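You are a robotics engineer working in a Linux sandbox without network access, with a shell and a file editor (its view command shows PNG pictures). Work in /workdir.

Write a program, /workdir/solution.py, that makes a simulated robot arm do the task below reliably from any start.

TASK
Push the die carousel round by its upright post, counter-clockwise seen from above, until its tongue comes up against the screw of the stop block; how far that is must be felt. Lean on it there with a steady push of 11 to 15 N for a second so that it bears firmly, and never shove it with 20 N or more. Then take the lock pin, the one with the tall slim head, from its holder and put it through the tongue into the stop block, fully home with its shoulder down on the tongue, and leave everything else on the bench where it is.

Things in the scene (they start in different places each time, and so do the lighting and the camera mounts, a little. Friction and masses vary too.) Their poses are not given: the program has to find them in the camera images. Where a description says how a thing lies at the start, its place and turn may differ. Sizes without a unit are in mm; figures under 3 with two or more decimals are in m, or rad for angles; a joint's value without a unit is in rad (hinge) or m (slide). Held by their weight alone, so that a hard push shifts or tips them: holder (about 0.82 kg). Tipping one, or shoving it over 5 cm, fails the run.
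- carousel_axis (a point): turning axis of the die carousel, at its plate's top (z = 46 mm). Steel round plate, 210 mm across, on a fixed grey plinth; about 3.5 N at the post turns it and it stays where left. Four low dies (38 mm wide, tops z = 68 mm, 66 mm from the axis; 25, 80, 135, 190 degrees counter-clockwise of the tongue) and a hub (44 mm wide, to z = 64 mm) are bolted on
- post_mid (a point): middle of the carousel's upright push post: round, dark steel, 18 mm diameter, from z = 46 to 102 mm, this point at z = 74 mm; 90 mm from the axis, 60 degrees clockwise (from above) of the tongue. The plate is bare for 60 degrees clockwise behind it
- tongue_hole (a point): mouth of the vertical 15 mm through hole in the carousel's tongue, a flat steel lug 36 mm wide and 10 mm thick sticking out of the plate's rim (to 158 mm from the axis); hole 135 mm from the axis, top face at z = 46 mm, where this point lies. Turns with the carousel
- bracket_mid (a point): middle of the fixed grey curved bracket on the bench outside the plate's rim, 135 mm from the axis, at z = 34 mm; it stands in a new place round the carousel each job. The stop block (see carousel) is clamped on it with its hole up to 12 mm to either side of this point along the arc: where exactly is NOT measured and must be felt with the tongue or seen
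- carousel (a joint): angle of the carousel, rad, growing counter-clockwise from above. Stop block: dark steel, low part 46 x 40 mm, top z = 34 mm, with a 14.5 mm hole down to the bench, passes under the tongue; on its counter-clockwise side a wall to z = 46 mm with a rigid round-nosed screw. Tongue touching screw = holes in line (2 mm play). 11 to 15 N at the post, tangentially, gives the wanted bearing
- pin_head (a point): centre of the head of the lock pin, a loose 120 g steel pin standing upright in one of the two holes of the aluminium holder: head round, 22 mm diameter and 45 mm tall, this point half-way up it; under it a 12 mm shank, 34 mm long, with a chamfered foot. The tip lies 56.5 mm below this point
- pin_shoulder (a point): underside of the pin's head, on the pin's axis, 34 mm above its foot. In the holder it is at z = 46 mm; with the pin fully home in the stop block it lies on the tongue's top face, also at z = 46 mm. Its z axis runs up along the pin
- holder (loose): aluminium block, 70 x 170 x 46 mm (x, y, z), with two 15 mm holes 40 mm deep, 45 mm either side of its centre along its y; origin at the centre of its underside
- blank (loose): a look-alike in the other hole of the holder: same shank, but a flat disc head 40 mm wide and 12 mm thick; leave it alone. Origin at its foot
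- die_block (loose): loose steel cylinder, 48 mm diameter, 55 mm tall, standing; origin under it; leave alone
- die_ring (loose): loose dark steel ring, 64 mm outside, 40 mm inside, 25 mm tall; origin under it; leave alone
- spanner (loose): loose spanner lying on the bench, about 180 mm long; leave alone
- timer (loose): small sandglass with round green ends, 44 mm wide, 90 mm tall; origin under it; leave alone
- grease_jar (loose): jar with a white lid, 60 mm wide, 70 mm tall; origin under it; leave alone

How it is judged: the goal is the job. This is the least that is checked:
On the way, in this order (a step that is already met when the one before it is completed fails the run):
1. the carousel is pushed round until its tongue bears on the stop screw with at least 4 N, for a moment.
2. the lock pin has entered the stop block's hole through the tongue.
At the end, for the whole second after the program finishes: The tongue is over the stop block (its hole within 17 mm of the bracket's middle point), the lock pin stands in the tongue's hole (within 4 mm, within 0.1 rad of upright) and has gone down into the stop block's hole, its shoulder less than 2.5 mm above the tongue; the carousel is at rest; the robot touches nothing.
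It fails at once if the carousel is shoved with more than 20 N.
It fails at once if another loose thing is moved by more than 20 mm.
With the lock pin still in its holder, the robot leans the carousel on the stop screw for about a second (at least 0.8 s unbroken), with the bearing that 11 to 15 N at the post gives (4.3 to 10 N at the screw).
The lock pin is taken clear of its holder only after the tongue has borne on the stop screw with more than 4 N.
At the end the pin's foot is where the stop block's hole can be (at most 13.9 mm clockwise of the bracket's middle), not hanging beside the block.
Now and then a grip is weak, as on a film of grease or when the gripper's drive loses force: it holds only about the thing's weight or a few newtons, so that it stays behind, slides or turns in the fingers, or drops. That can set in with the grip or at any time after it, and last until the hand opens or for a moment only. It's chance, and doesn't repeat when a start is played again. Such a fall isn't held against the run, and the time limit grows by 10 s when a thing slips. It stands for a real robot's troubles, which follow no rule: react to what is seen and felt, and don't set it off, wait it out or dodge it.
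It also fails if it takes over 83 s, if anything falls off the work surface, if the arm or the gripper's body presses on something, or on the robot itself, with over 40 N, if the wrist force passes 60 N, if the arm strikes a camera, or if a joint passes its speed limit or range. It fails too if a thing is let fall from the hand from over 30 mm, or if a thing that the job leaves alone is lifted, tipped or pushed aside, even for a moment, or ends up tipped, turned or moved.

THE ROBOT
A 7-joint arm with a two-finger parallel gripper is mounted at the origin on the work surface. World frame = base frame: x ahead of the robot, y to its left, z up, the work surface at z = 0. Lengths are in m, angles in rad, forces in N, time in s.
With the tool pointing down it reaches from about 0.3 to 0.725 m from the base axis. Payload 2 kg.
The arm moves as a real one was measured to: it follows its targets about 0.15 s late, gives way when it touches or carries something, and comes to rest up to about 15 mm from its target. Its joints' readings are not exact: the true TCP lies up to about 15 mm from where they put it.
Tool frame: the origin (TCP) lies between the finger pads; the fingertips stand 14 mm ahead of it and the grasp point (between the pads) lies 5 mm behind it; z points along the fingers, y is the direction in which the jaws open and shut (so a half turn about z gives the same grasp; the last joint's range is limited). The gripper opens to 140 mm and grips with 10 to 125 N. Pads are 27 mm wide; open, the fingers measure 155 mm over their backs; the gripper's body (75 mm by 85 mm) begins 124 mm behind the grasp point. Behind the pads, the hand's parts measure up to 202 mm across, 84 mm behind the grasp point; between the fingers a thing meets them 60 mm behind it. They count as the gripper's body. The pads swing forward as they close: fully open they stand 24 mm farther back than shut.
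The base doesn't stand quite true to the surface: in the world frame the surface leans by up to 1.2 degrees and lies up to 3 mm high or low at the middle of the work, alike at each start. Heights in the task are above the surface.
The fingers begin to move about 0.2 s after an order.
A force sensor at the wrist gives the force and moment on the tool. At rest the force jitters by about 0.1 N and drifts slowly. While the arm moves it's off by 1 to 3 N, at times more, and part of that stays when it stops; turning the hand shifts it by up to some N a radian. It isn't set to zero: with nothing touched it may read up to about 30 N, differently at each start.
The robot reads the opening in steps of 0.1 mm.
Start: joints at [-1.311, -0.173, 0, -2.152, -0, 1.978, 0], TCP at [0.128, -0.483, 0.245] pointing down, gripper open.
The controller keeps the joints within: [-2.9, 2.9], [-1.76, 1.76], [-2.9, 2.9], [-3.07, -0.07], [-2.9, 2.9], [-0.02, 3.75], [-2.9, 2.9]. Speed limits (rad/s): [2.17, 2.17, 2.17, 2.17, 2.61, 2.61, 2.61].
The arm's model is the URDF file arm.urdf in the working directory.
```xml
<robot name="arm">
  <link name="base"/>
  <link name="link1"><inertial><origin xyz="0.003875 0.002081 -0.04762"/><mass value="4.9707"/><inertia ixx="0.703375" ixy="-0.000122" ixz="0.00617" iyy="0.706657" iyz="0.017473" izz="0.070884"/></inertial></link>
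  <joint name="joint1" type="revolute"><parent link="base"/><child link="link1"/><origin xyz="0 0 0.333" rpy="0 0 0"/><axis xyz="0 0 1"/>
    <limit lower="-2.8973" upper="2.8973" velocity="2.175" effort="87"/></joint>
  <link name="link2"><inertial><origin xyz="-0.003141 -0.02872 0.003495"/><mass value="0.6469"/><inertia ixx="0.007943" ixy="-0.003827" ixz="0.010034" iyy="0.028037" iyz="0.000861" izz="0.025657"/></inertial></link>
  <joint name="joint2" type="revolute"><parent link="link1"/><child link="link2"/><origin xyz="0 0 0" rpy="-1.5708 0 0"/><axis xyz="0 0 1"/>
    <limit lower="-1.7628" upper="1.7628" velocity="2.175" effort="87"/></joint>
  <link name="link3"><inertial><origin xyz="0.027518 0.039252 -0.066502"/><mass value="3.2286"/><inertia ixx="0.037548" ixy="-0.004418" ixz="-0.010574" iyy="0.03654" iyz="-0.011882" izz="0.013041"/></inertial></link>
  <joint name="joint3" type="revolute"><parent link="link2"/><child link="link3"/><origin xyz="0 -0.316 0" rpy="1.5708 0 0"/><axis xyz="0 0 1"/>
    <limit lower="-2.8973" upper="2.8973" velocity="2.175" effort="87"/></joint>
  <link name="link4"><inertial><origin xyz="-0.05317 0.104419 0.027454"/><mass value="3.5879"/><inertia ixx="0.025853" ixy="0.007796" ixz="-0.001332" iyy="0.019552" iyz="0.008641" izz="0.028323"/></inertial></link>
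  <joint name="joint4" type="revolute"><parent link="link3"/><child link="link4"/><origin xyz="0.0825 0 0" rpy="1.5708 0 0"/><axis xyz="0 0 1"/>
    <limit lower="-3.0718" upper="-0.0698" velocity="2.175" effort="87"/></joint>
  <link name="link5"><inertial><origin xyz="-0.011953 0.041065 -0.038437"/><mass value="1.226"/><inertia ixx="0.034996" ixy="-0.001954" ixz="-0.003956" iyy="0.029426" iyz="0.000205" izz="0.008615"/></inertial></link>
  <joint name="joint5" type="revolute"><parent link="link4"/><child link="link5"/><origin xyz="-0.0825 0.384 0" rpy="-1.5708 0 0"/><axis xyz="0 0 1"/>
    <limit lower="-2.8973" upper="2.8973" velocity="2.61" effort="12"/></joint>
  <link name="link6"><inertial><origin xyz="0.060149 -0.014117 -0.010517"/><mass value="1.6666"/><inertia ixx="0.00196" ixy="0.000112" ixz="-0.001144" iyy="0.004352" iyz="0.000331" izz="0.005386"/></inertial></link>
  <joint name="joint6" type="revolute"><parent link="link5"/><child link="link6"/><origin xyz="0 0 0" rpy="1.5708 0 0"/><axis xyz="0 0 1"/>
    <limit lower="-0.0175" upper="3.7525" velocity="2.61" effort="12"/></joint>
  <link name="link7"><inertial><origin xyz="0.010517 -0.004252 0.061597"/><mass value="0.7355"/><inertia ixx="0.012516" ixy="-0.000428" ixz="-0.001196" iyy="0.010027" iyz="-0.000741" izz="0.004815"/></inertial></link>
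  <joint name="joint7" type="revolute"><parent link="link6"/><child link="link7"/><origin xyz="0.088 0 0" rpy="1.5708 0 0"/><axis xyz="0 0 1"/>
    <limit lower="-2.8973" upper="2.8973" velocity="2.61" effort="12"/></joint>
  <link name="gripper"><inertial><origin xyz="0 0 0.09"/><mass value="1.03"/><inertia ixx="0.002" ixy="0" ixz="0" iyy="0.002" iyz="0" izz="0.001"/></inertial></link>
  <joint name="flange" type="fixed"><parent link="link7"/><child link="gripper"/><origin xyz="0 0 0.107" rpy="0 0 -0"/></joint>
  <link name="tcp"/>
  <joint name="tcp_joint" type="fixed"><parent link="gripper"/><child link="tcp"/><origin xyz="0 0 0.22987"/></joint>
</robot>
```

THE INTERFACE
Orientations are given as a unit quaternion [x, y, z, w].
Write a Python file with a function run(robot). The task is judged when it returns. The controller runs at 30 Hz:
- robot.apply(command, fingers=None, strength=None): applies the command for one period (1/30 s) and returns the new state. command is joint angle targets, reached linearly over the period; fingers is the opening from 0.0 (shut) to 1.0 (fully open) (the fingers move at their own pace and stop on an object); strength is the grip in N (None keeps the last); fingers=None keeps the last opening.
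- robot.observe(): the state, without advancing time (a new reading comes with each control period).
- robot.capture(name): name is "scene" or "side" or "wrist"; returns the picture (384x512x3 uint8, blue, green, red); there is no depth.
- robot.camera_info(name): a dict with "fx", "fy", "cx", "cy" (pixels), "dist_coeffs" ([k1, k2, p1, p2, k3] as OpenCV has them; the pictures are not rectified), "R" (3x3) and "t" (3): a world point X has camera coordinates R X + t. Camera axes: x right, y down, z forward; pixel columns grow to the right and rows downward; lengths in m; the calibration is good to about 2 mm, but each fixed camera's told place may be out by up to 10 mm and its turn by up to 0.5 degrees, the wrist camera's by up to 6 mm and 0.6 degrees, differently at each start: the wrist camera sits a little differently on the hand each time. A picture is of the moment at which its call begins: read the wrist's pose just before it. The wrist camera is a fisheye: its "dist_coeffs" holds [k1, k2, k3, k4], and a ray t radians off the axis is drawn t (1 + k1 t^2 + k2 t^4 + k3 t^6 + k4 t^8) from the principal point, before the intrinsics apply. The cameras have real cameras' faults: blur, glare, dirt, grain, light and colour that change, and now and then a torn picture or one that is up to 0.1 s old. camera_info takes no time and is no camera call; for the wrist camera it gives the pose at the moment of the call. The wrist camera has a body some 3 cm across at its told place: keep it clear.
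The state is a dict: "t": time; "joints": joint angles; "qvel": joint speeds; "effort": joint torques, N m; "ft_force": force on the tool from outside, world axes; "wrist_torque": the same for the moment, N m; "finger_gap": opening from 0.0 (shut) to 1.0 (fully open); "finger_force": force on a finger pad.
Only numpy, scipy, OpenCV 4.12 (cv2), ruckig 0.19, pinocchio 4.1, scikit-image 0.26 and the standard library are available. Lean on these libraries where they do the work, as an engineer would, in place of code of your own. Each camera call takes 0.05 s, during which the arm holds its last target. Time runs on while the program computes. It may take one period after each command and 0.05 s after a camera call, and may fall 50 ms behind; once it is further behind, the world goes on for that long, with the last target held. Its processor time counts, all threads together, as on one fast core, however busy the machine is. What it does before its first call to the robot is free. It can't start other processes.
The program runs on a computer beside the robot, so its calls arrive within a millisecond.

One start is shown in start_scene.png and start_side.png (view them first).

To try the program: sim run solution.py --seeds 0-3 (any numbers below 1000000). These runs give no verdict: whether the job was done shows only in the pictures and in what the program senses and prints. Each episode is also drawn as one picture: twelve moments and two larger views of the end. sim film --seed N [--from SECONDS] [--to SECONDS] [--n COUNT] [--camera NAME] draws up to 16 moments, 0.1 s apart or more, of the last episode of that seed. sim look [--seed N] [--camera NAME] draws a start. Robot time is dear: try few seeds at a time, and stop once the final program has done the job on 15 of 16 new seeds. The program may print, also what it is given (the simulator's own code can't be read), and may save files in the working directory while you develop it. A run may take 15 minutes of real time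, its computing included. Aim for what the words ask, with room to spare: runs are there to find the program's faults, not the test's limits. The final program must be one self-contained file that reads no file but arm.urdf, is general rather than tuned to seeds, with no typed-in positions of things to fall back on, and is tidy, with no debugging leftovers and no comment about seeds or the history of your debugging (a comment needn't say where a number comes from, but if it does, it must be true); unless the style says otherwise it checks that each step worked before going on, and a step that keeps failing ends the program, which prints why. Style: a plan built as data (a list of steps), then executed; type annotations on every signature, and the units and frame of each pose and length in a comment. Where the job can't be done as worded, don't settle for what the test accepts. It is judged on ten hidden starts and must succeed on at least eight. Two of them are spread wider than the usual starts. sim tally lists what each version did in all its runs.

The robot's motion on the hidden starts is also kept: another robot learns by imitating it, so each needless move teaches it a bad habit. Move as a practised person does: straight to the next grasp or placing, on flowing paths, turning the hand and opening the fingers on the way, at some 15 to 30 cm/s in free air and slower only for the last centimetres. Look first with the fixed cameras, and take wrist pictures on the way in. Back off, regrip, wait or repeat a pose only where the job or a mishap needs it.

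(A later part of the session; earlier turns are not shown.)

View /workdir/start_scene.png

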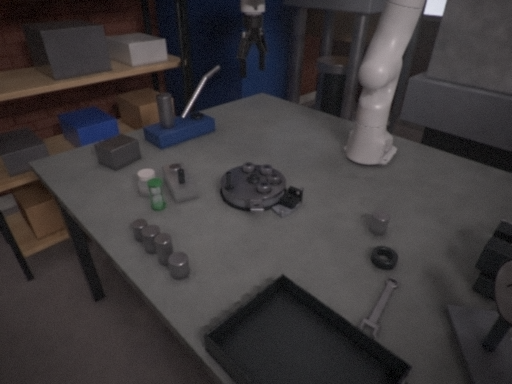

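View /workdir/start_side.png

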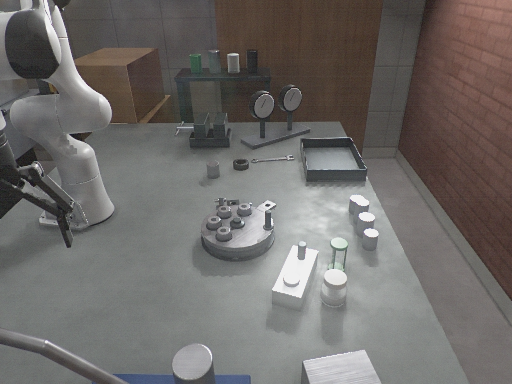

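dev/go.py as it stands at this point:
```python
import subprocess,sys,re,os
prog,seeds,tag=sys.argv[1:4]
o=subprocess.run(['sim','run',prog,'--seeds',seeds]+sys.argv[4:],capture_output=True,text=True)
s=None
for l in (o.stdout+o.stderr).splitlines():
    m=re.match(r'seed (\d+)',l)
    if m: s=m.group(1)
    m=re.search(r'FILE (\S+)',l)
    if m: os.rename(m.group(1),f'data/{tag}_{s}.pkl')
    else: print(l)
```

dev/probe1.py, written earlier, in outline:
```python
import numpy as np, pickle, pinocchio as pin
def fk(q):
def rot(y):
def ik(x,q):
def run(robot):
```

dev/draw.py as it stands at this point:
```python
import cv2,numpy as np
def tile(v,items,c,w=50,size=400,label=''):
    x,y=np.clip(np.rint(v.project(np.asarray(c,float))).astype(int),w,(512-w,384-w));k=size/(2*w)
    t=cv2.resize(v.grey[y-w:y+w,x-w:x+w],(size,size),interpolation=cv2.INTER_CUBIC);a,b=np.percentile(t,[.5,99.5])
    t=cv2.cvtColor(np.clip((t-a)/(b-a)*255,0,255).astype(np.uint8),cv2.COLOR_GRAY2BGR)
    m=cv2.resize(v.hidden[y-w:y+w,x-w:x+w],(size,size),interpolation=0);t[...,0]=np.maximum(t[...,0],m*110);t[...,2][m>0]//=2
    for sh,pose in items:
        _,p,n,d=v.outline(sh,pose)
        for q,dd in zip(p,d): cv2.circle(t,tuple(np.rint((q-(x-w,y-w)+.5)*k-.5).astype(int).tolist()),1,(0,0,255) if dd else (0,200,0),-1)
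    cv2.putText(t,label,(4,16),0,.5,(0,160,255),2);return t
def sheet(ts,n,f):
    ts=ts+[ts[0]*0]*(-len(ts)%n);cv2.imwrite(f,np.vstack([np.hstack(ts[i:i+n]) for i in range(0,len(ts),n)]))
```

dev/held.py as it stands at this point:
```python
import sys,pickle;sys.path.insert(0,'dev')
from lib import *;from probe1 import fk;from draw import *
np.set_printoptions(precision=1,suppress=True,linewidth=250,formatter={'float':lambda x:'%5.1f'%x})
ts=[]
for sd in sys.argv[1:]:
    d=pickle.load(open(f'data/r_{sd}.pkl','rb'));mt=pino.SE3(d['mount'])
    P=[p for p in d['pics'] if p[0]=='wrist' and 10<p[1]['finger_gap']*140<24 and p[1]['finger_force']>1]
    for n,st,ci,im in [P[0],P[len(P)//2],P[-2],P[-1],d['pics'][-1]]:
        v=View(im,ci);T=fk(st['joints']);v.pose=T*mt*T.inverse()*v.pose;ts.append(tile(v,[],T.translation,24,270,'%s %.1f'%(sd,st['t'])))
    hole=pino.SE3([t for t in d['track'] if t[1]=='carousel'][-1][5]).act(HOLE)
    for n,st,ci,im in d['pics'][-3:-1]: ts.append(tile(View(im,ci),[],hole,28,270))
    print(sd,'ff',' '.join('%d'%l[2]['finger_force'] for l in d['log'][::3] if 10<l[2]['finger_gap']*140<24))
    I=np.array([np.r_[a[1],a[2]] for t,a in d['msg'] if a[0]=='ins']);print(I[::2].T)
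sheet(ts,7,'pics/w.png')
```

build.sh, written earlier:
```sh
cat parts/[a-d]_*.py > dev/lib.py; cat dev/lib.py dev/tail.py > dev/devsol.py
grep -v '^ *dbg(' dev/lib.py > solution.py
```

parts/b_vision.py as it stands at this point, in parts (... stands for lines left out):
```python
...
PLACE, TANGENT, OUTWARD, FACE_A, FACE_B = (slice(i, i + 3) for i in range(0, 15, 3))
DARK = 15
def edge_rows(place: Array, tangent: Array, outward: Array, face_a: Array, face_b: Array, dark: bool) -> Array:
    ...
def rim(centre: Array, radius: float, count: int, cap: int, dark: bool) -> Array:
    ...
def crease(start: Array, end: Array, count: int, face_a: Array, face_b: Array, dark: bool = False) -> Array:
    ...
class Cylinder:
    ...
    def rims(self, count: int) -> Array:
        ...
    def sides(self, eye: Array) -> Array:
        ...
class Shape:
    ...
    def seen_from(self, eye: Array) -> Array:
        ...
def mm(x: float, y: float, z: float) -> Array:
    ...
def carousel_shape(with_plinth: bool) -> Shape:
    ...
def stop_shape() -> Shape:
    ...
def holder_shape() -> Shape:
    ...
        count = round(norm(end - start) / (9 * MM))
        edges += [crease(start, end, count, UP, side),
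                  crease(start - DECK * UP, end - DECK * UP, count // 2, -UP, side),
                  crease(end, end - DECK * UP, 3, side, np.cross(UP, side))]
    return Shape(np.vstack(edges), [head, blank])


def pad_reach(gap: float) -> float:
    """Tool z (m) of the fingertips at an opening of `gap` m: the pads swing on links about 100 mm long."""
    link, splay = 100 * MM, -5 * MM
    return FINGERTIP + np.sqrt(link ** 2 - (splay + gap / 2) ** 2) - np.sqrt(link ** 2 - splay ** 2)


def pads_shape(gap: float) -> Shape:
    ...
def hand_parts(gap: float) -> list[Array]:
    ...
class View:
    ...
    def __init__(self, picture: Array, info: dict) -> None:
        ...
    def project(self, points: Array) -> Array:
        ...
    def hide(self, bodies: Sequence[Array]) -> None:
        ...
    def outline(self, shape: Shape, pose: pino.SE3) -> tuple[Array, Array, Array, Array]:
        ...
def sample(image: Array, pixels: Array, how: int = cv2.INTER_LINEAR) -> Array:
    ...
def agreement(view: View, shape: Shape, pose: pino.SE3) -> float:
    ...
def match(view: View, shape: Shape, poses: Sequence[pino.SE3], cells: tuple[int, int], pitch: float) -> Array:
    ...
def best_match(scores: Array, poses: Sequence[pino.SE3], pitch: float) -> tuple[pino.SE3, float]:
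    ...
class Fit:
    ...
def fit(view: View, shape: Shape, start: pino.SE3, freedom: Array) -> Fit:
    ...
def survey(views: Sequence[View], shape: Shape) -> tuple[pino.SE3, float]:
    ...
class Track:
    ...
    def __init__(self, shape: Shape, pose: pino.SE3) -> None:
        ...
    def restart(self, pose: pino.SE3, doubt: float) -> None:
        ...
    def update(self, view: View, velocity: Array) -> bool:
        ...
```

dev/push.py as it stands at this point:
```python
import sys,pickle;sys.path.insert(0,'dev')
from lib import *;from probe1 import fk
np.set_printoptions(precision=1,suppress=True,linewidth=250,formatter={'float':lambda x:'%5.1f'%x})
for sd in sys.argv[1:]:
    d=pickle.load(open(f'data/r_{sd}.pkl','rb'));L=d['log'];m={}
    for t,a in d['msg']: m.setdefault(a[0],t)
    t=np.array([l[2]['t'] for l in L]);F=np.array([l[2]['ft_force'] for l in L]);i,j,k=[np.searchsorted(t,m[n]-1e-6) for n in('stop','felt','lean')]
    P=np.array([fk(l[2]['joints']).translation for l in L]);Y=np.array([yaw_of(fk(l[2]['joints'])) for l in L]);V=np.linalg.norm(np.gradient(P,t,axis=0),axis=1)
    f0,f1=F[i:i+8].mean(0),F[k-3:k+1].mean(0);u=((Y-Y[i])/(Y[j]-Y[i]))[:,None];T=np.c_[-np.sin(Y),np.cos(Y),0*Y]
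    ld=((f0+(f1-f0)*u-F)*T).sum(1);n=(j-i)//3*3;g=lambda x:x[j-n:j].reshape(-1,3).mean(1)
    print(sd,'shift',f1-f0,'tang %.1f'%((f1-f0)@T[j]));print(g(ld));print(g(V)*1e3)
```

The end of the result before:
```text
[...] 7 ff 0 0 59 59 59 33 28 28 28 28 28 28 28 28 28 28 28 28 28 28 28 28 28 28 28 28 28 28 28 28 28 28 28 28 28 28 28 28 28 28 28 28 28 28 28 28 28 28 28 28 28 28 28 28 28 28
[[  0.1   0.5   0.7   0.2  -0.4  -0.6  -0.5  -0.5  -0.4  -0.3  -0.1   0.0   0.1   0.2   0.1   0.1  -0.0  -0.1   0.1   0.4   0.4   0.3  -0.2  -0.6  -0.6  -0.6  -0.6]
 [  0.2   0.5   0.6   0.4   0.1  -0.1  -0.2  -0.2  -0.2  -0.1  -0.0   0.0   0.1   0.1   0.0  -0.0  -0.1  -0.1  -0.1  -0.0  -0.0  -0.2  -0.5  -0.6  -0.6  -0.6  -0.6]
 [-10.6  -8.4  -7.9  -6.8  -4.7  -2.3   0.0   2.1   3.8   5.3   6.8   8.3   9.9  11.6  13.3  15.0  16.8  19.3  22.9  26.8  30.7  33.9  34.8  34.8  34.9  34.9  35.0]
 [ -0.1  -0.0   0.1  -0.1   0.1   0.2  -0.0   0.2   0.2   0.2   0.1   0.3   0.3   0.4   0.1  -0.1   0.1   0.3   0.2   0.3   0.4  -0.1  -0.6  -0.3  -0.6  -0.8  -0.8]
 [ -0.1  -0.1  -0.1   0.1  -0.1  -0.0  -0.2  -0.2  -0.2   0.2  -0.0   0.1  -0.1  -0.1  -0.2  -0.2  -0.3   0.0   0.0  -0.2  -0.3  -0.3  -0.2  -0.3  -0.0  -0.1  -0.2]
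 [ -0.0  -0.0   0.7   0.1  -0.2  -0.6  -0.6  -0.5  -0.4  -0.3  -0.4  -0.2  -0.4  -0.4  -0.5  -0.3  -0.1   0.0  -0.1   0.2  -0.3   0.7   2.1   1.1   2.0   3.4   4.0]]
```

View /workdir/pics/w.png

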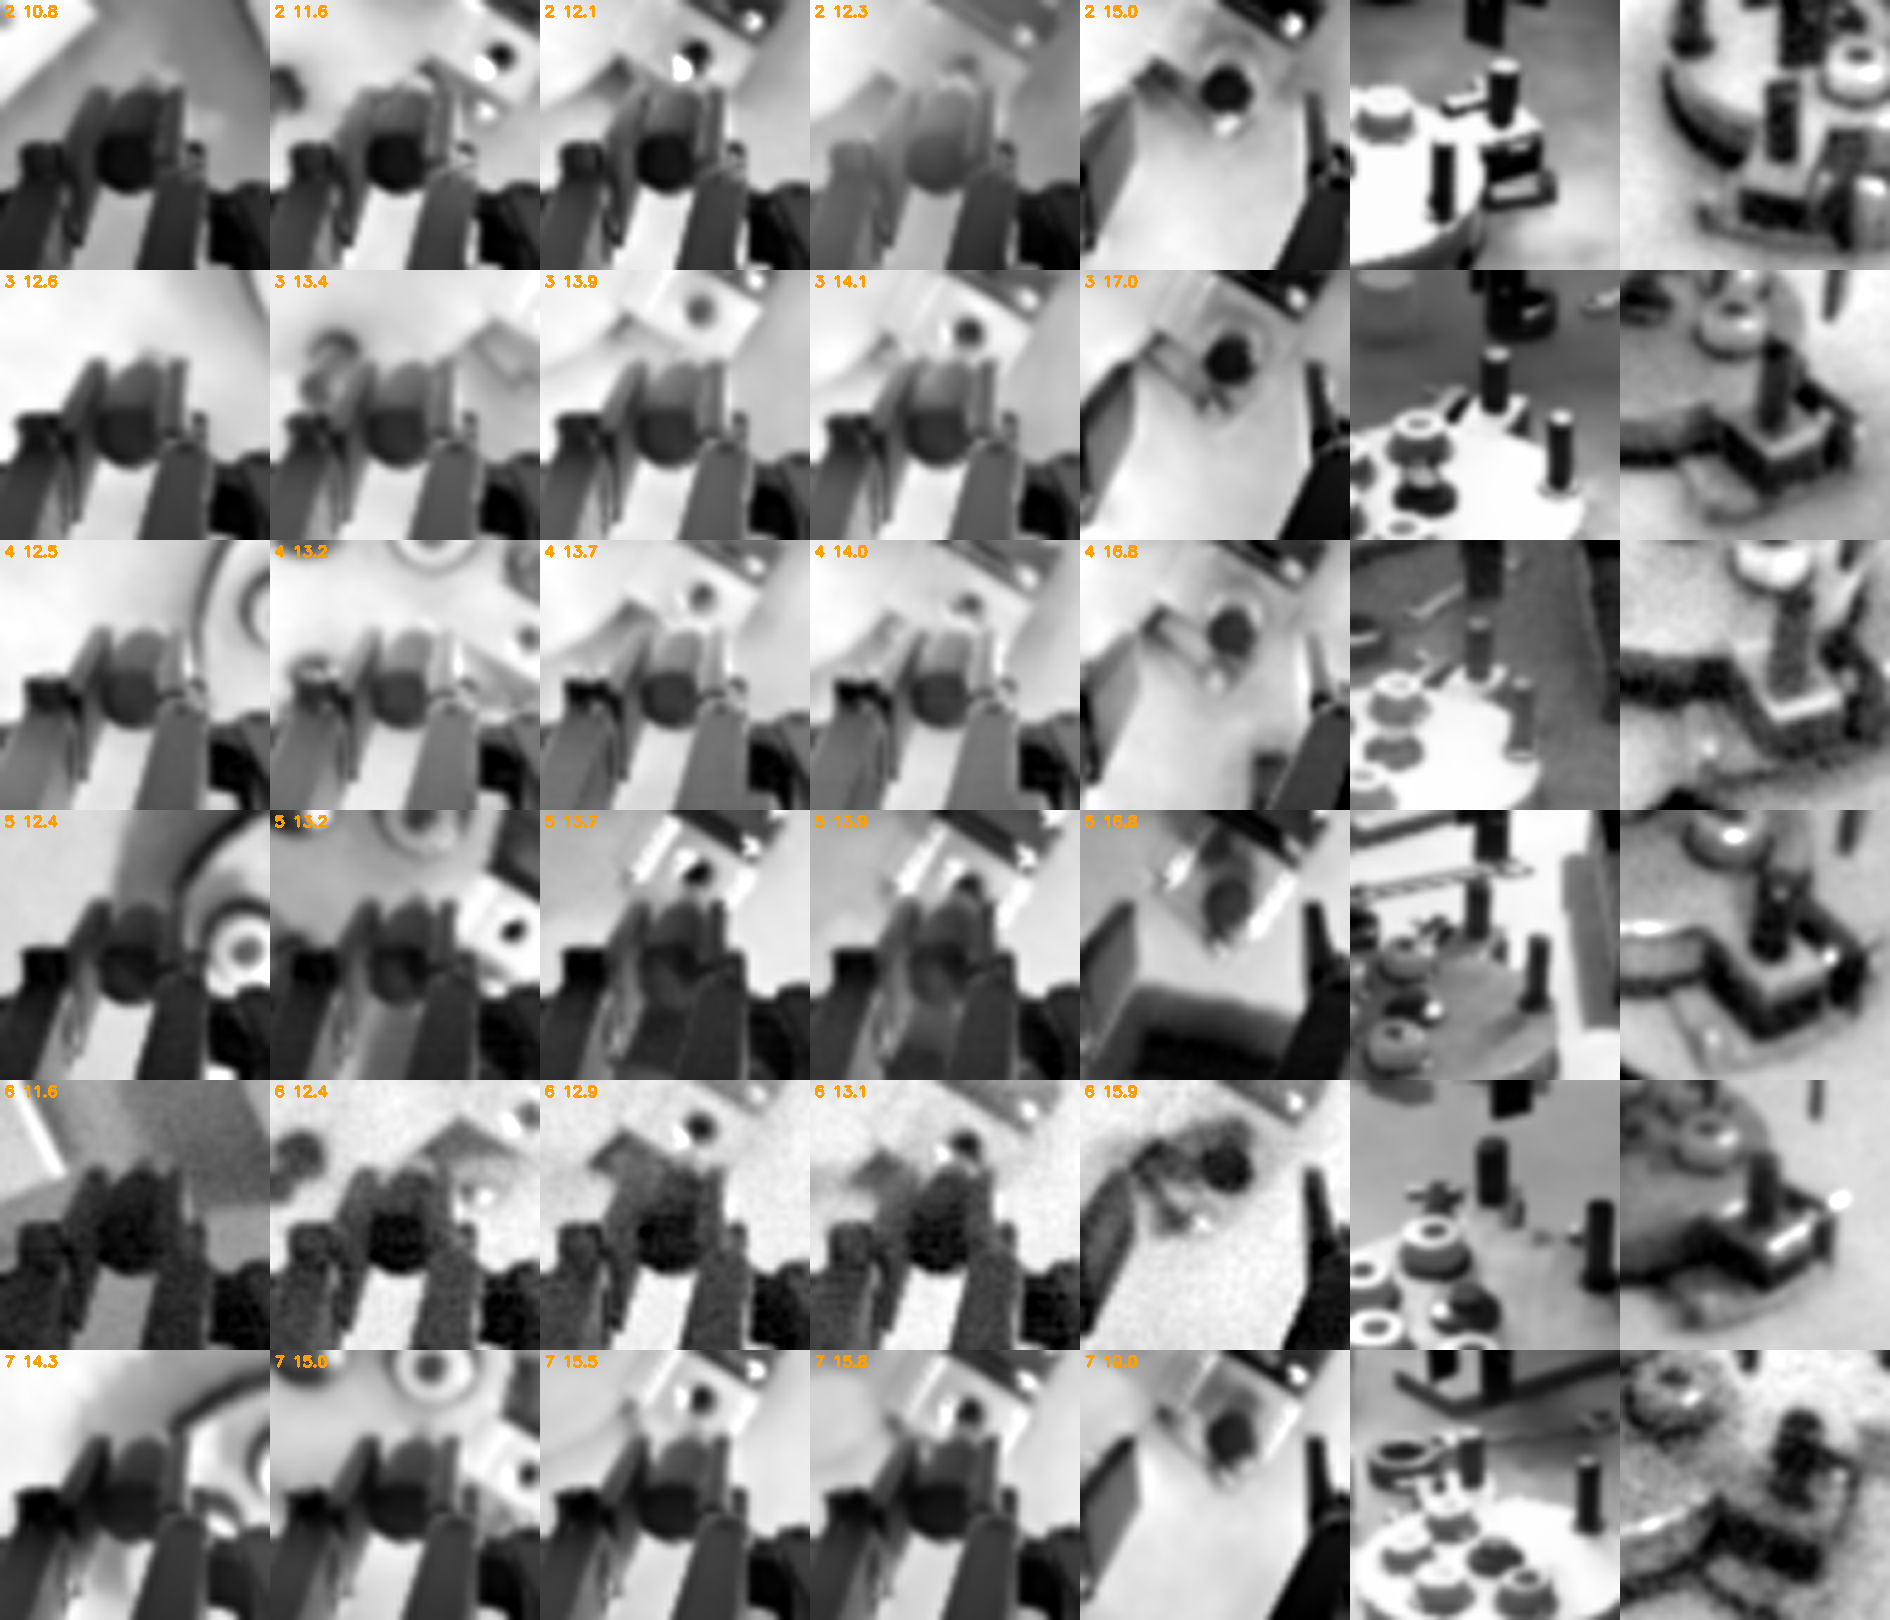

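```bash
cd /workdir; cat dev/devsol.py - > dev/drop0.py <<'E'
def hook(job,f,g):
    if hasattr(job,'held'):
        G.setdefault('t0',job.arm.time)
        G.setdefault('dt',np.random.default_rng(int(job.holder.pose.translation[0]*1e6)).uniform(.6,2.4))
        if job.arm.time>G['t0']+G['dt']+.45 and 'x' not in G:
            G['x']=1;print('drop',G['dt'],job.arm.tool.translation);r=job.robot;q=job.arm.joints
            for k in range(4):
                for n in('side','scene','wrist'): r.capture(n)
                for i in range(20): r.r.apply(q,.4)
            raise StepFailed('drop')
        if job.arm.time>G['t0']+G['dt']: return .18,g
    return f,g
G['hook']=hook
E
python3 dev/go.py dev/drop0.py 8-13 d | grep -E "seed .*ran|drop|lean|survey"
cat > dev/dv.py <<'E'
import pickle,cv2,numpy as np
R=[]
for s in range(8,14):
    P=pickle.load(open(f'data/d_{s}.pkl','rb'))['pics']
    def c(i):
        im=P[i][3][110:330,110:400] if P[i][0]!='wrist' else P[i][3][40:260,110:400]
        return cv2.resize(np.clip(im*(120/np.median(im)),0,255).astype(np.uint8),None,fx=1.35,fy=1.35,interpolation=2)
    R.append(np.hstack([c(-15),c(-12),c(-3),c(-2),c(-1)]))
cv2.imwrite('pics/w.png',np.vstack(R))
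E
python3 dev/dv.py
```

View /workdir/pics/w.png

```text
seed 8: ran (17.72 s, 0.6 s of it while the program computed)
    0.00 survey [0.569 0.044 0.046] 0.441 0.466 [ 0.47  -0.381  0.046] -0.308 0.437
    8.47 lean 13.316 [-9.096  9.738  1.338] [-3.666  8.657 -0.361]
    drop 0.6675096061135969 [ 0.486 -0.28   0.185]
    12.9 s: could not bring the pin: drop
seed 9: ran (18.73 s, 0.48 s of it while the program computed)
    0.00 survey [0.514 0.    0.046] -0.095 0.452 [ 0.565 -0.358  0.046] 2.700 0.447
    8.40 lean 13.435 [-8.666 10.285  1.618] [-4.842  9.    -2.089]
    drop 1.9287613750228156 [ 0.511 -0.022  0.186]
    14.0 s: could not bring the pin: drop
seed 10: ran (18.7 s, 0.58 s of it while the program computed)
    0.00 survey [0.537 0.033 0.046] -0.294 0.431 [ 0.569 -0.398  0.046] -0.557 0.455
    8.30 lean 13.135 [-2.443 12.916 -0.014] [ 0.382 10.696  3.089]
    drop 2.2529065616908253 [0.586 0.099 0.185]
    14.0 s: could not bring the pin: drop
seed 11: ran (17.42 s, 0.58 s of it while the program computed)
    0.00 survey [0.434 0.051 0.046] -0.006 0.424 [ 0.406 -0.244  0.046] 0.191 0.445
    7.90 lean 13.076 [-0.24  13.094  1.472] [ 3.464 10.997 -0.834]
    drop 1.8946995723890958 [0.503 0.15  0.183]
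    12.7 s: could not bring the pin: drop
seed 12: ran (17.28 s, 0.58 s of it while the program computed)
    0.00 survey [ 0.506 -0.032  0.046] -0.092 0.374 [ 0.496 -0.324  0.046] -2.822 0.495
    7.97 lean 13.468 [-3.058 13.136  0.905] [ 1.756 11.122 -0.307]
    drop 1.3989354747189149 [ 0.528 -0.132  0.186]
    12.6 s: could not bring the pin: drop
seed 13: ran (17.75 s, 0.48 s of it while the program computed)
    0.00 survey [0.558 0.135 0.046] -0.439 0.487 [ 0.603 -0.212  0.046] 0.541 0.528
    8.40 lean 13.190 [ 1.021 13.206  1.527] [ 4.522  8.45  -1.058]
    drop 1.5399967391170768 [0.625 0.098 0.188]
    13.0 s: could not bring the pin: drop
```

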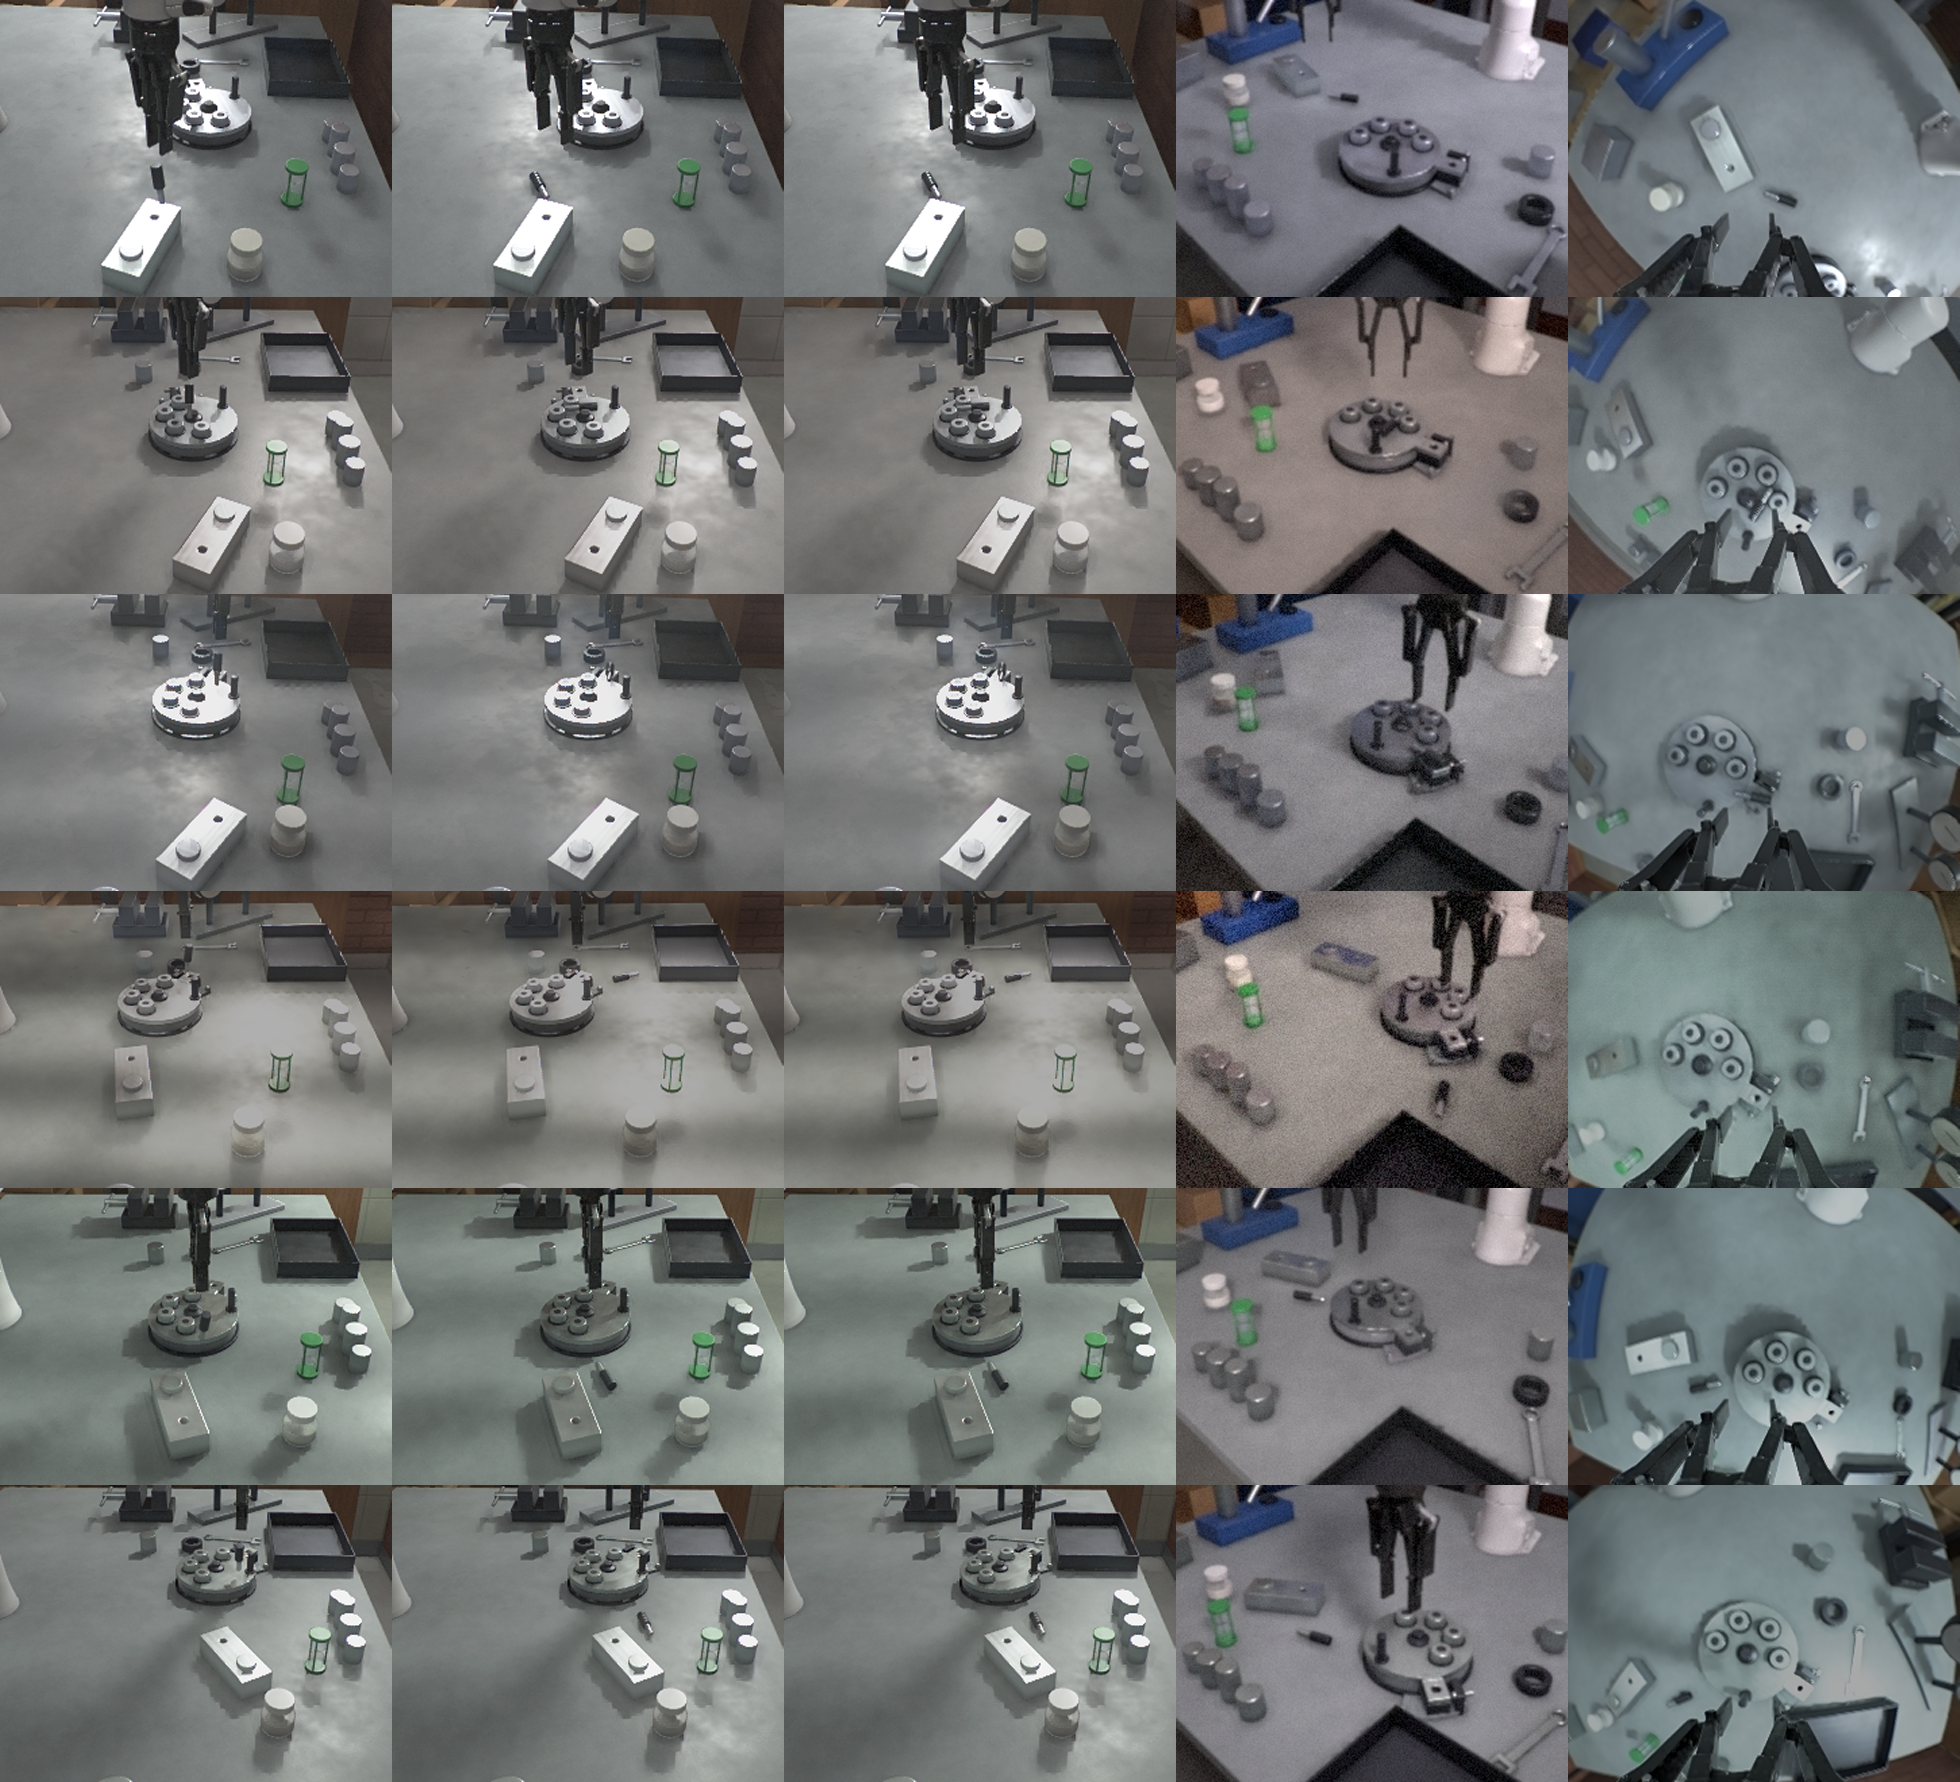

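```bash
cd /workdir; python3 - <<'E'
def between(s,a,b,new): i=s.index(a);j=s.index(b,i);return s[:i]+new+s[j:]
p='parts/b_vision.py';s=open(p).read()
s=s.replace('''def pad_reach(''','''def pin_shape() -> Shape:
    head = Cylinder(np.zeros(3), HEAD_RADIUS, HEAD_LENGTH, True, 14)
    shank = Cylinder(-SHANK_LENGTH * UP, SHANK_RADIUS, SHANK_LENGTH, False, 9)
    return Shape(np.vstack([head.rims(20), rim(shank.foot, SHANK_RADIUS, 6, -1, False)]), [head, shank])


def pin_top_shape() -> Shape:
    """The top of the pin's head: a dark disc to the wrist camera."""
    return Shape(rim(HEAD_LENGTH * UP, HEAD_RADIUS - 1.5 * MM, 32, 0, True))


def pad_reach(''')
open(p,'w').write(s)
E
sh dev/build.sh
cat > dev/t4.py <<'E'
import sys,pickle,time;sys.path.insert(0,'dev')
from lib import *;from probe1 import fk;from draw import *
np.set_printoptions(precision=2,suppress=True,linewidth=250)
def wv(d,p):
    n,st,ci,im=p;v=View(im,ci);T=fk(st['joints']);v.pose=T*pino.SE3(d['mount'])*T.inverse()*v.pose;v.hide([carry(T,b) for b in hand_parts(st['finger_gap']*STROKE)]);return v,T
top=pin_top_shape();PS=pin_shape()
for sd in range(1,8):
    d=pickle.load(open(f'data/r_{sd}.pkl','rb'));c=pino.SE3([t for t in d['track'] if t[1]=='carousel'][-1][5])
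    sc=lambda v,p:match(v,top,[p*upright(z*UP,0) for z in(0,.011,.022)],(2,2),.001).max((1,2))
    print(sd,'end',sc(wv(d,d['pics'][-1])[0],c*upright(HOLE,0)),'empty',*[sc(wv(d,d['pics'][t[0]])[0],c*upright(HOLE,0)) for t in d['track'][-5:-2]],'holder',*[sc(wv(d,d['pics'][t[0]])[0],pino.SE3(t[5])*upright(PIN_SEAT,0)) for t in [t for t in d['track'] if t[1]=='holder'][-4:-2]])
    for p in [p for p in d['pics'] if p[0]=='wrist' and 10<p[1]['finger_gap']*140<24 and p[1]['finger_force']>1]:
        v,T=wv(d,p);v.hidden[:]=0;S=np.arange(-20,36,1.);held=pino.SE3(np.diag([1.,-1,-1]),mm(0,0,24))
        a=np.array([agreement(v,top,T*held*upright(-s*MM*UP,0)) for s in S]);print('%d(%.2f/%.2f)'%(S[a.argmax()],a.max(),a[abs(S-S[a.argmax()])>8].max()),end=' ')
    print()
ts=[]
for sd in range(8,14):
    d=pickle.load(open(f'data/d_{sd}.pkl','rb'));P=d['pics'];w,T=wv(d,P[-1]);t0=time.process_time()
    now=[View(p[3],p[2]) for p in P[-3:-1]];old=[View(p[3],p[2]) for p in P[:2]]
    for v in now:v.hide([carry(T,b) for b in hand_parts(.056)])
    res=[]
    for z in(.011,.057):
        poses=[upright(np.r_[T.translation[:2],z],a)*pino.SE3(pino.rpy.rpyToMatrix(0,np.pi/2,0),mm(0,0,0)) for a in np.radians(np.arange(0,360,15))]
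        m=lambda v:match(v,PS,poses,(60,60),.004);dil=lambda s,k:ndimage.maximum_filter(s,(1,k,k))
        S=[dil(m(a)-np.maximum(dil(m(b),2),0),7) for a,b in zip(now,old)]+[m(w)];tot=sum(S)
        for k in range(2):
            p,s=best_match(tot,poses,.004);ix=np.unravel_index(tot.argmax(),tot.shape);res.append((s,p,np.array([x[ix] for x in S])));tot[:,max(ix[1]-12,0):ix[1]+12,max(ix[2]-12,0):ix[2]+12]=0
    res.sort(key=lambda r:-r[0]);print(sd,'%.2fs'%(time.process_time()-t0),*['%.2f %s %s |'%(s,p.translation,x) for s,p,x in res[:3]])
    ts+=[tile(v,[(PS,res[0][1])],res[0][1].translation,30,300,str(sd)) for v in now+[w]]
sheet(ts,6,'pics/w.png')
E
OMP_NUM_THREADS=1 python3 dev/t4.py
```

View /workdir/pics/w.png

```text
1 end [0.47 0.41 0.05] empty [-0.05  0.22  0.24] [-0.43 -0.47 -0.1 ] [-0.12 -0.3  -0.09] holder [0.67 0.64 0.23] [0.64 0.59 0.25]
35(0.37/0.18) 35(0.34/0.14) 35(0.16/0.04) 35(0.31/0.14) 35(0.27/0.07) 35(0.37/0.14) 35(0.32/0.12) 
2 end [0.77 0.76 0.39] empty [-0.12  0.12  0.14] [-0.31 -0.15 -0.03] [-0.29 -0.19  0.03] holder [0.73 0.7  0.2 ] [0.74 0.68 0.4 ]
-1(0.63/0.34) -1(0.65/0.37) -1(0.66/0.37) -1(0.67/0.39) -1(0.67/0.35) -1(0.65/0.35) -2(0.53/0.26) 
3 end [0.76 0.71 0.48] empty [0.13 0.37 0.34] [-0.53 -0.48 -0.15] [-0.02 -0.05 -0.03] holder [ 0.69  0.48 -0.  ] [ 0.81  0.66 -0.02]
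-1(0.63/0.30) -1(0.65/0.30) -1(0.67/0.32) -1(0.68/0.35) -1(0.68/0.31) -1(0.68/0.33) -1(0.68/0.32) 
4 end [0.73 0.73 0.58] empty [0.09 0.12 0.03] [-0.49 -0.08  0.06] [-0.05 -0.14 -0.01] holder [0.84 0.81 0.26] [0.87 0.86 0.72]
0(0.62/0.30) -1(0.66/0.39) -1(0.66/0.38) -1(0.64/0.36) -1(0.64/0.38) -1(0.65/0.37) -1(0.64/0.37) 
5 end [0.61 0.58 0.49] empty [0. 0. 0.] [-0.15 -0.08 -0.  ] [ 0.12 -0.02  0.12] holder [0.83 0.81 0.6 ] [0.86 0.85 0.78]
0(0.63/0.36) -1(0.64/0.39) -2(0.52/0.37) -1(0.56/0.34) 3(0.36/0.27) 3(0.38/0.26) -1(0.48/0.33) 
6 end [0.69 0.65 0.23] empty [0.02 0.13 0.01] [-0.11 -0.07 -0.06] [-0.21 -0.18 -0.13] holder [0.64 0.57 0.2 ] [0.72 0.7  0.24]
-1(0.46/0.25) -1(0.54/0.27) -1(0.55/0.30) 0(0.57/0.26) 0(0.60/0.30) 0(0.55/0.27) -1(0.52/0.27) 
7 end [0.71 0.71 0.53] empty [0. 0. 0.] [-0.08  0.    0.  ] [-0.11 -0.04  0.11] holder [0.88 0.87 0.77] [0.87 0.84 0.54]
0(0.49/0.28) 0(0.56/0.30) 0(0.51/0.25) 0(0.58/0.29) -1(0.60/0.33) -1(0.60/0.32) 0(0.58/0.27) 
8 0.26s 1.66 [ 0.45 -0.22  0.01] [0.41 0.65 0.59] | 1.11 [ 0.42 -0.17  0.01] [0.33 0.43 0.34] | 0.90 [ 0.45 -0.23  0.06] [0.26 0.06 0.59] |
9 0.26s 1.15 [0.58 0.07 0.06] [0.71 0.24 0.19] | 1.02 [ 0.51 -0.01  0.01] [0.41 0.3  0.31] | 1.01 [ 0.55 -0.    0.01] [0.4  0.27 0.35] |
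10 0.28s 1.10 [ 0.5  -0.05  0.06] [0.55 0.31 0.23] | 1.05 [0.59 0.11 0.06] [0.31 0.28 0.46] | 0.92 [0.48 0.05 0.01] [0.53 0.24 0.15] |
11 0.30s 1.02 [0.51 0.03 0.06] [0.33 0.46 0.24] | 0.93 [0.63 0.21 0.01] [0.54 0.39 0.01] | 0.92 [0.53 0.07 0.06] [0.57 0.1  0.25] |
12 0.28s 1.48 [ 0.55 -0.22  0.01] [0.56 0.41 0.51] | 0.96 [ 0.57 -0.27  0.01] [0.36 0.28 0.32] | 0.94 [ 0.55 -0.07  0.06] [0.34 0.53 0.07] |
13 0.29s 1.63 [ 0.65 -0.08  0.01] [0.56 0.58 0.49] | 1.33 [ 0.65 -0.03  0.01] [0.53 0.43 0.38] | 1.03 [0.65 0.12 0.06] [0.42 0.31 0.31] |
```

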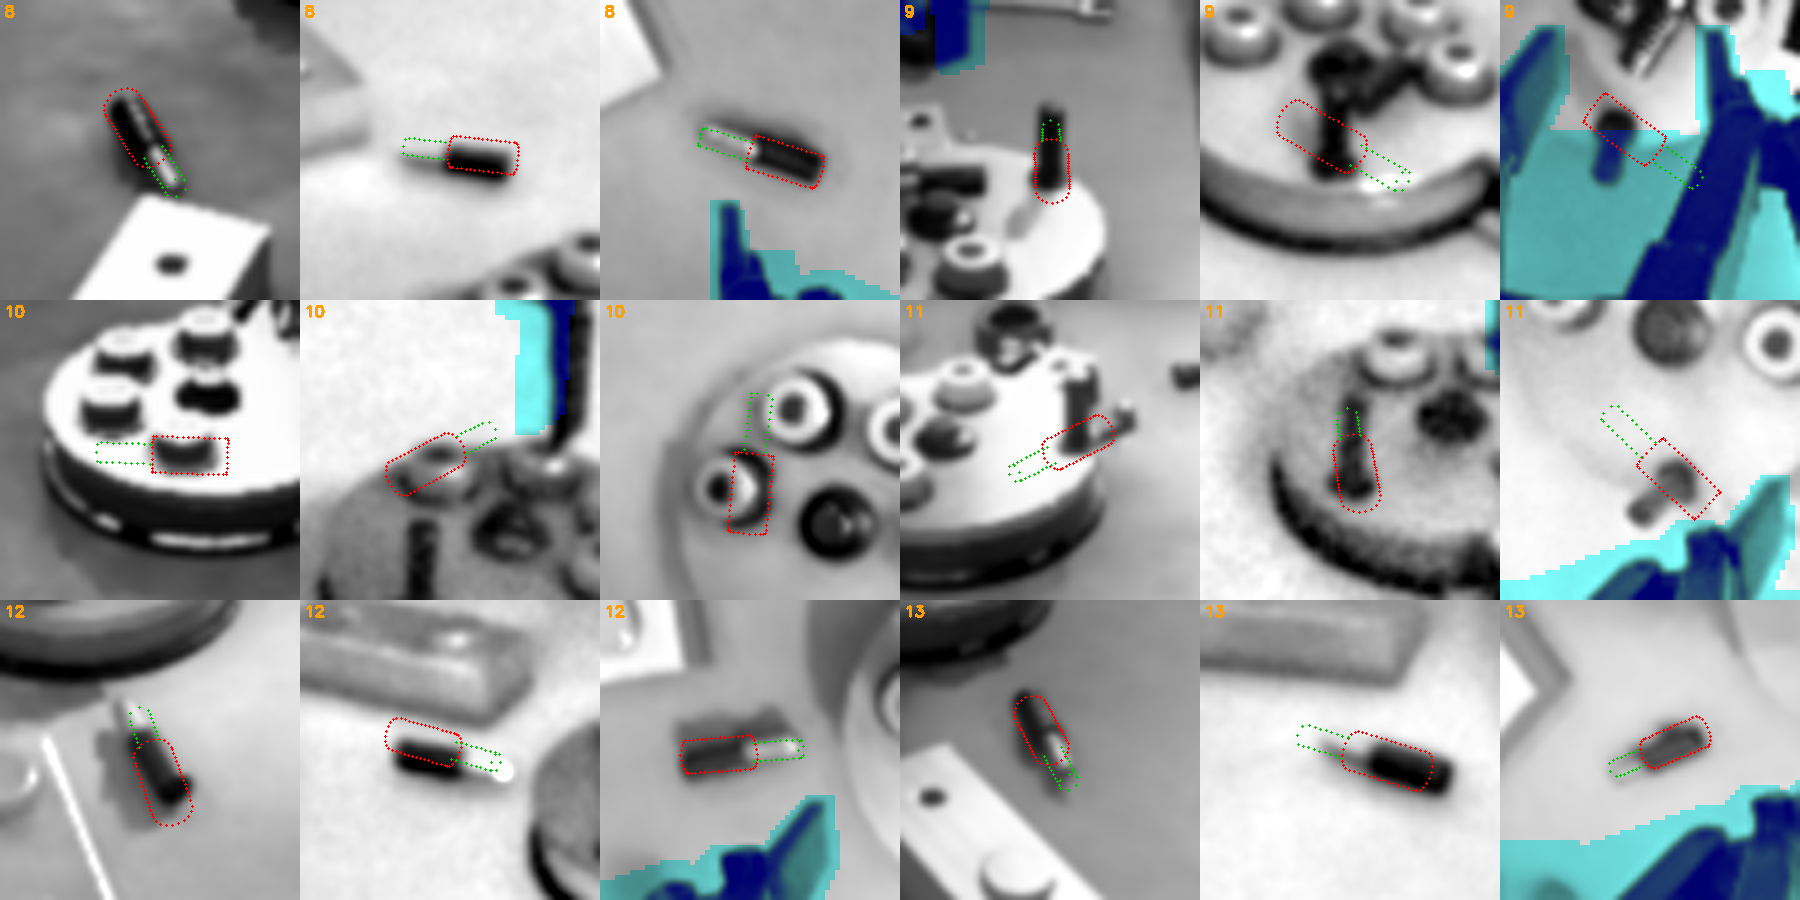

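```bash
cd /workdir; python3 dev/held.py 1
```

View /workdir/pics/w.png

```text
1 ff 0 59 59 59 21 19 19 19 19 19 19 19 19 19 19 19 19 19 19 19 19 19 19 19 19 19 19 19 19 19 19 19 19 19 19 19 19 19 19 19 19 19 19 19 19 19 19 19 19 19 19 20 18 19
[[  0.4  -0.1   0.1   0.1  -0.0  -0.0   0.0   0.1   0.1  -0.0  -0.1  -0.1   0.0   0.2   0.3   0.3   0.3   0.4   0.6   0.6   0.4  -0.5  -0.7  -0.7  -0.7  -0.8  -0.9  -1.0  -1.1  -1.3  -1.4  -1.5]
 [ -1.4  -1.4  -1.3  -1.2  -1.0  -0.9  -0.8  -0.7  -0.7  -0.6  -0.6  -0.5  -0.4  -0.4  -0.4  -0.4  -0.4  -0.4  -0.4  -0.5  -0.6  -0.7  -0.7  -0.7  -0.7  -0.7  -0.8  -0.8  -0.9  -0.9  -1.0  -1.0]
 [ -8.2  -6.2  -5.6  -4.8  -3.4  -1.5   0.6   2.6   4.4   6.0   7.6   9.1  10.7  12.4  14.0  15.7  17.8  20.9  24.6  28.4  31.9  33.4  33.6  33.6  33.7  33.9  34.5  35.4  36.4  37.4  38.4  39.4]
 [ -0.0   0.2  -0.2   0.0   0.1   0.1   0.4   0.2   0.1  -0.0  -0.1   0.1  -0.0  -0.1  -0.1  -0.1  -0.3  -0.3  -0.5  -0.5  -0.3  -0.6  -0.8  -0.8  -0.8  -0.6  -0.6  -0.5  -0.3  -0.1  -0.4  -0.4]
 [ -0.3   0.2  -0.0   0.0   0.3   0.4  -0.2   0.1   0.1   0.1   0.1   0.4   0.6   0.4   0.4   0.3   0.5   0.3   1.0   1.1   1.5   1.5   1.8   1.7   1.8   1.9   1.9   1.8   1.8   1.7   1.7   1.9]
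 [ -0.2   0.1   0.5   0.0  -0.2  -0.3  -0.0   0.0  -0.0  -0.3  -0.3  -0.3  -0.4  -0.2  -0.1   0.0   0.5   0.1   0.1  -0.1   0.8   2.2   2.0   2.2   2.9   3.2   3.2   3.1   2.9   3.0   3.2   3.8]]
```

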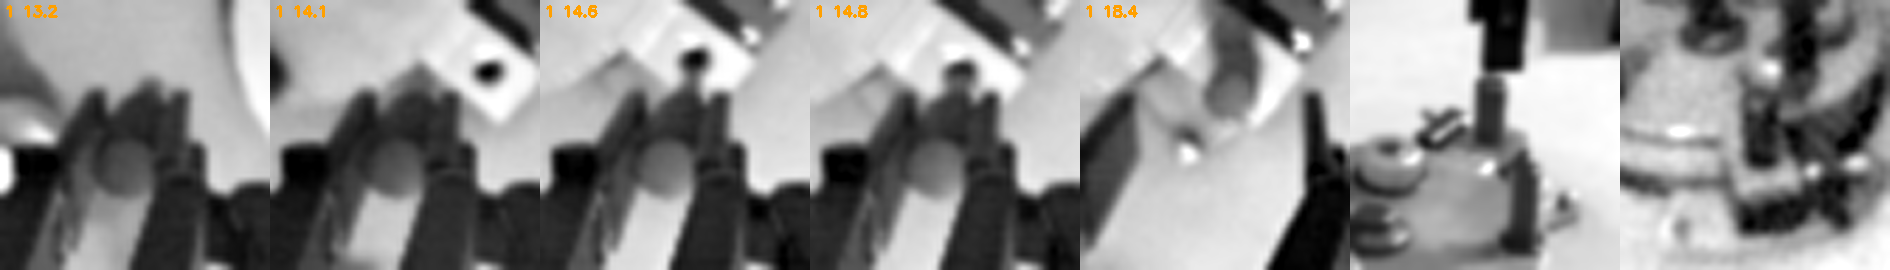

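```bash
cd /workdir; python3 - <<'E'
def between(s,a,b,new): i=s.index(a);j=s.index(b,i);return s[:i]+new+s[j:]
p='parts/b_vision.py';s=open(p).read()
s=between(s,"def pin_shape","def pad_reach",'''PIN_HEAD = Cylinder(np.zeros(3), HEAD_RADIUS - MM, HEAD_LENGTH, True, 10)    # its dark part
PIN_SHANK = Cylinder(-SHANK_LENGTH * UP, SHANK_RADIUS, SHANK_LENGTH, False, 8)


def pin_shape() -> Shape:
    return Shape(np.vstack([PIN_HEAD.rims(20), rim(PIN_SHANK.foot, SHANK_RADIUS, 6, -1, False)]),
                 [PIN_HEAD, PIN_SHANK])


def head_shape() -> Shape:
    return Shape(PIN_HEAD.rims(32), [PIN_HEAD])


def crown_shape() -> Shape:
    """What shows of the top of the pin's head between jaws that close along the pin's y."""
    top = rim(HEAD_LENGTH * UP, PIN_HEAD.radius, 48, 1, True)
    return Shape(top[np.abs(top[:, 1]) < 7 * MM])


''')
open(p,'w').write(s)
s=open('dev/t4.py').read().replace("top=pin_top_shape()","top=head_shape();cr=crown_shape()").replace("agreement(v,top","agreement(v,cr");open('dev/t4.py','w').write(s[:s.index('ts=[]')])
E
sh dev/build.sh; python3 dev/t4.py
```

```text
1 end [0.7  0.66 0.39] empty [0.21 0.19 0.05] [0.12 0.1  0.1 ] [0.22 0.21 0.2 ] holder [0.72 0.69 0.4 ] [0.72 0.67 0.45]
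-2(0.60/0.41) -2(0.69/0.42) -2(0.69/0.46) -2(0.65/0.39) -2(0.65/0.45) -2(0.61/0.49) -2(0.58/0.46) 
2 end [0.27 0.22 0.42] empty [ 0.12  0.11 -0.04] [0.02 0.07 0.09] [0.12 0.1  0.1 ] holder [0.86 0.83 0.52] [0.71 0.67 0.54]
-1(0.85/0.28) -1(0.85/0.30) -1(0.84/0.29) -1(0.85/0.31) -1(0.84/0.28) -1(0.83/0.30) -1(0.76/0.13) 
3 end [0.48 0.44 0.55] empty [0.26 0.23 0.05] [ 0.06 -0.04 -0.04] [0.33 0.34 0.29] holder [0.84 0.68 0.41] [0.83 0.71 0.33]
-1(0.87/0.39) -1(0.86/0.37) -1(0.87/0.39) -1(0.87/0.40) -2(0.87/0.53) -1(0.86/0.40) -1(0.86/0.46) 
4 end [0.28 0.33 0.46] empty [ 0.26  0.16 -0.03] [0.01 0.05 0.01] [0.25 0.21 0.17] holder [0.85 0.83 0.46] [0.79 0.78 0.7 ]
1(0.83/0.37) 1(0.82/0.44) 0(0.80/0.34) 0(0.80/0.32) 1(0.79/0.34) 1(0.79/0.35) 1(0.78/0.38) 
5 end [0.5  0.55 0.62] empty [0.15 0.11 0.  ] [0.28 0.26 0.2 ] [0.4  0.39 0.38] holder [0.78 0.78 0.63] [0.73 0.72 0.69]
-1(0.85/0.37) -1(0.82/0.32) -2(0.41/0.33) -1(0.65/0.25) -16(0.31/0.26) 23(0.28/0.21) -1(0.45/0.32) 
6 end [0.64 0.61 0.42] empty [ 0.16  0.09 -0.04] [0.25 0.21 0.11] [0.14 0.15 0.09] holder [0.74 0.69 0.48] [0.74 0.72 0.5 ]
0(0.77/0.17) 0(0.79/0.19) 0(0.80/0.38) 0(0.82/0.21) 0(0.82/0.17) 0(0.82/0.21) 0(0.81/0.21) 
7 end [0.66 0.65 0.6 ] empty [0.06 0.   0.  ] [0.33 0.26 0.14] [0.35 0.32 0.26] holder [0.8  0.8  0.76] [0.85 0.84 0.62]
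0(0.79/0.44) 0(0.82/0.46) 1(0.66/0.33) 1(0.83/0.31) 0(0.82/0.39) 0(0.82/0.36) 1(0.82/0.32)
```

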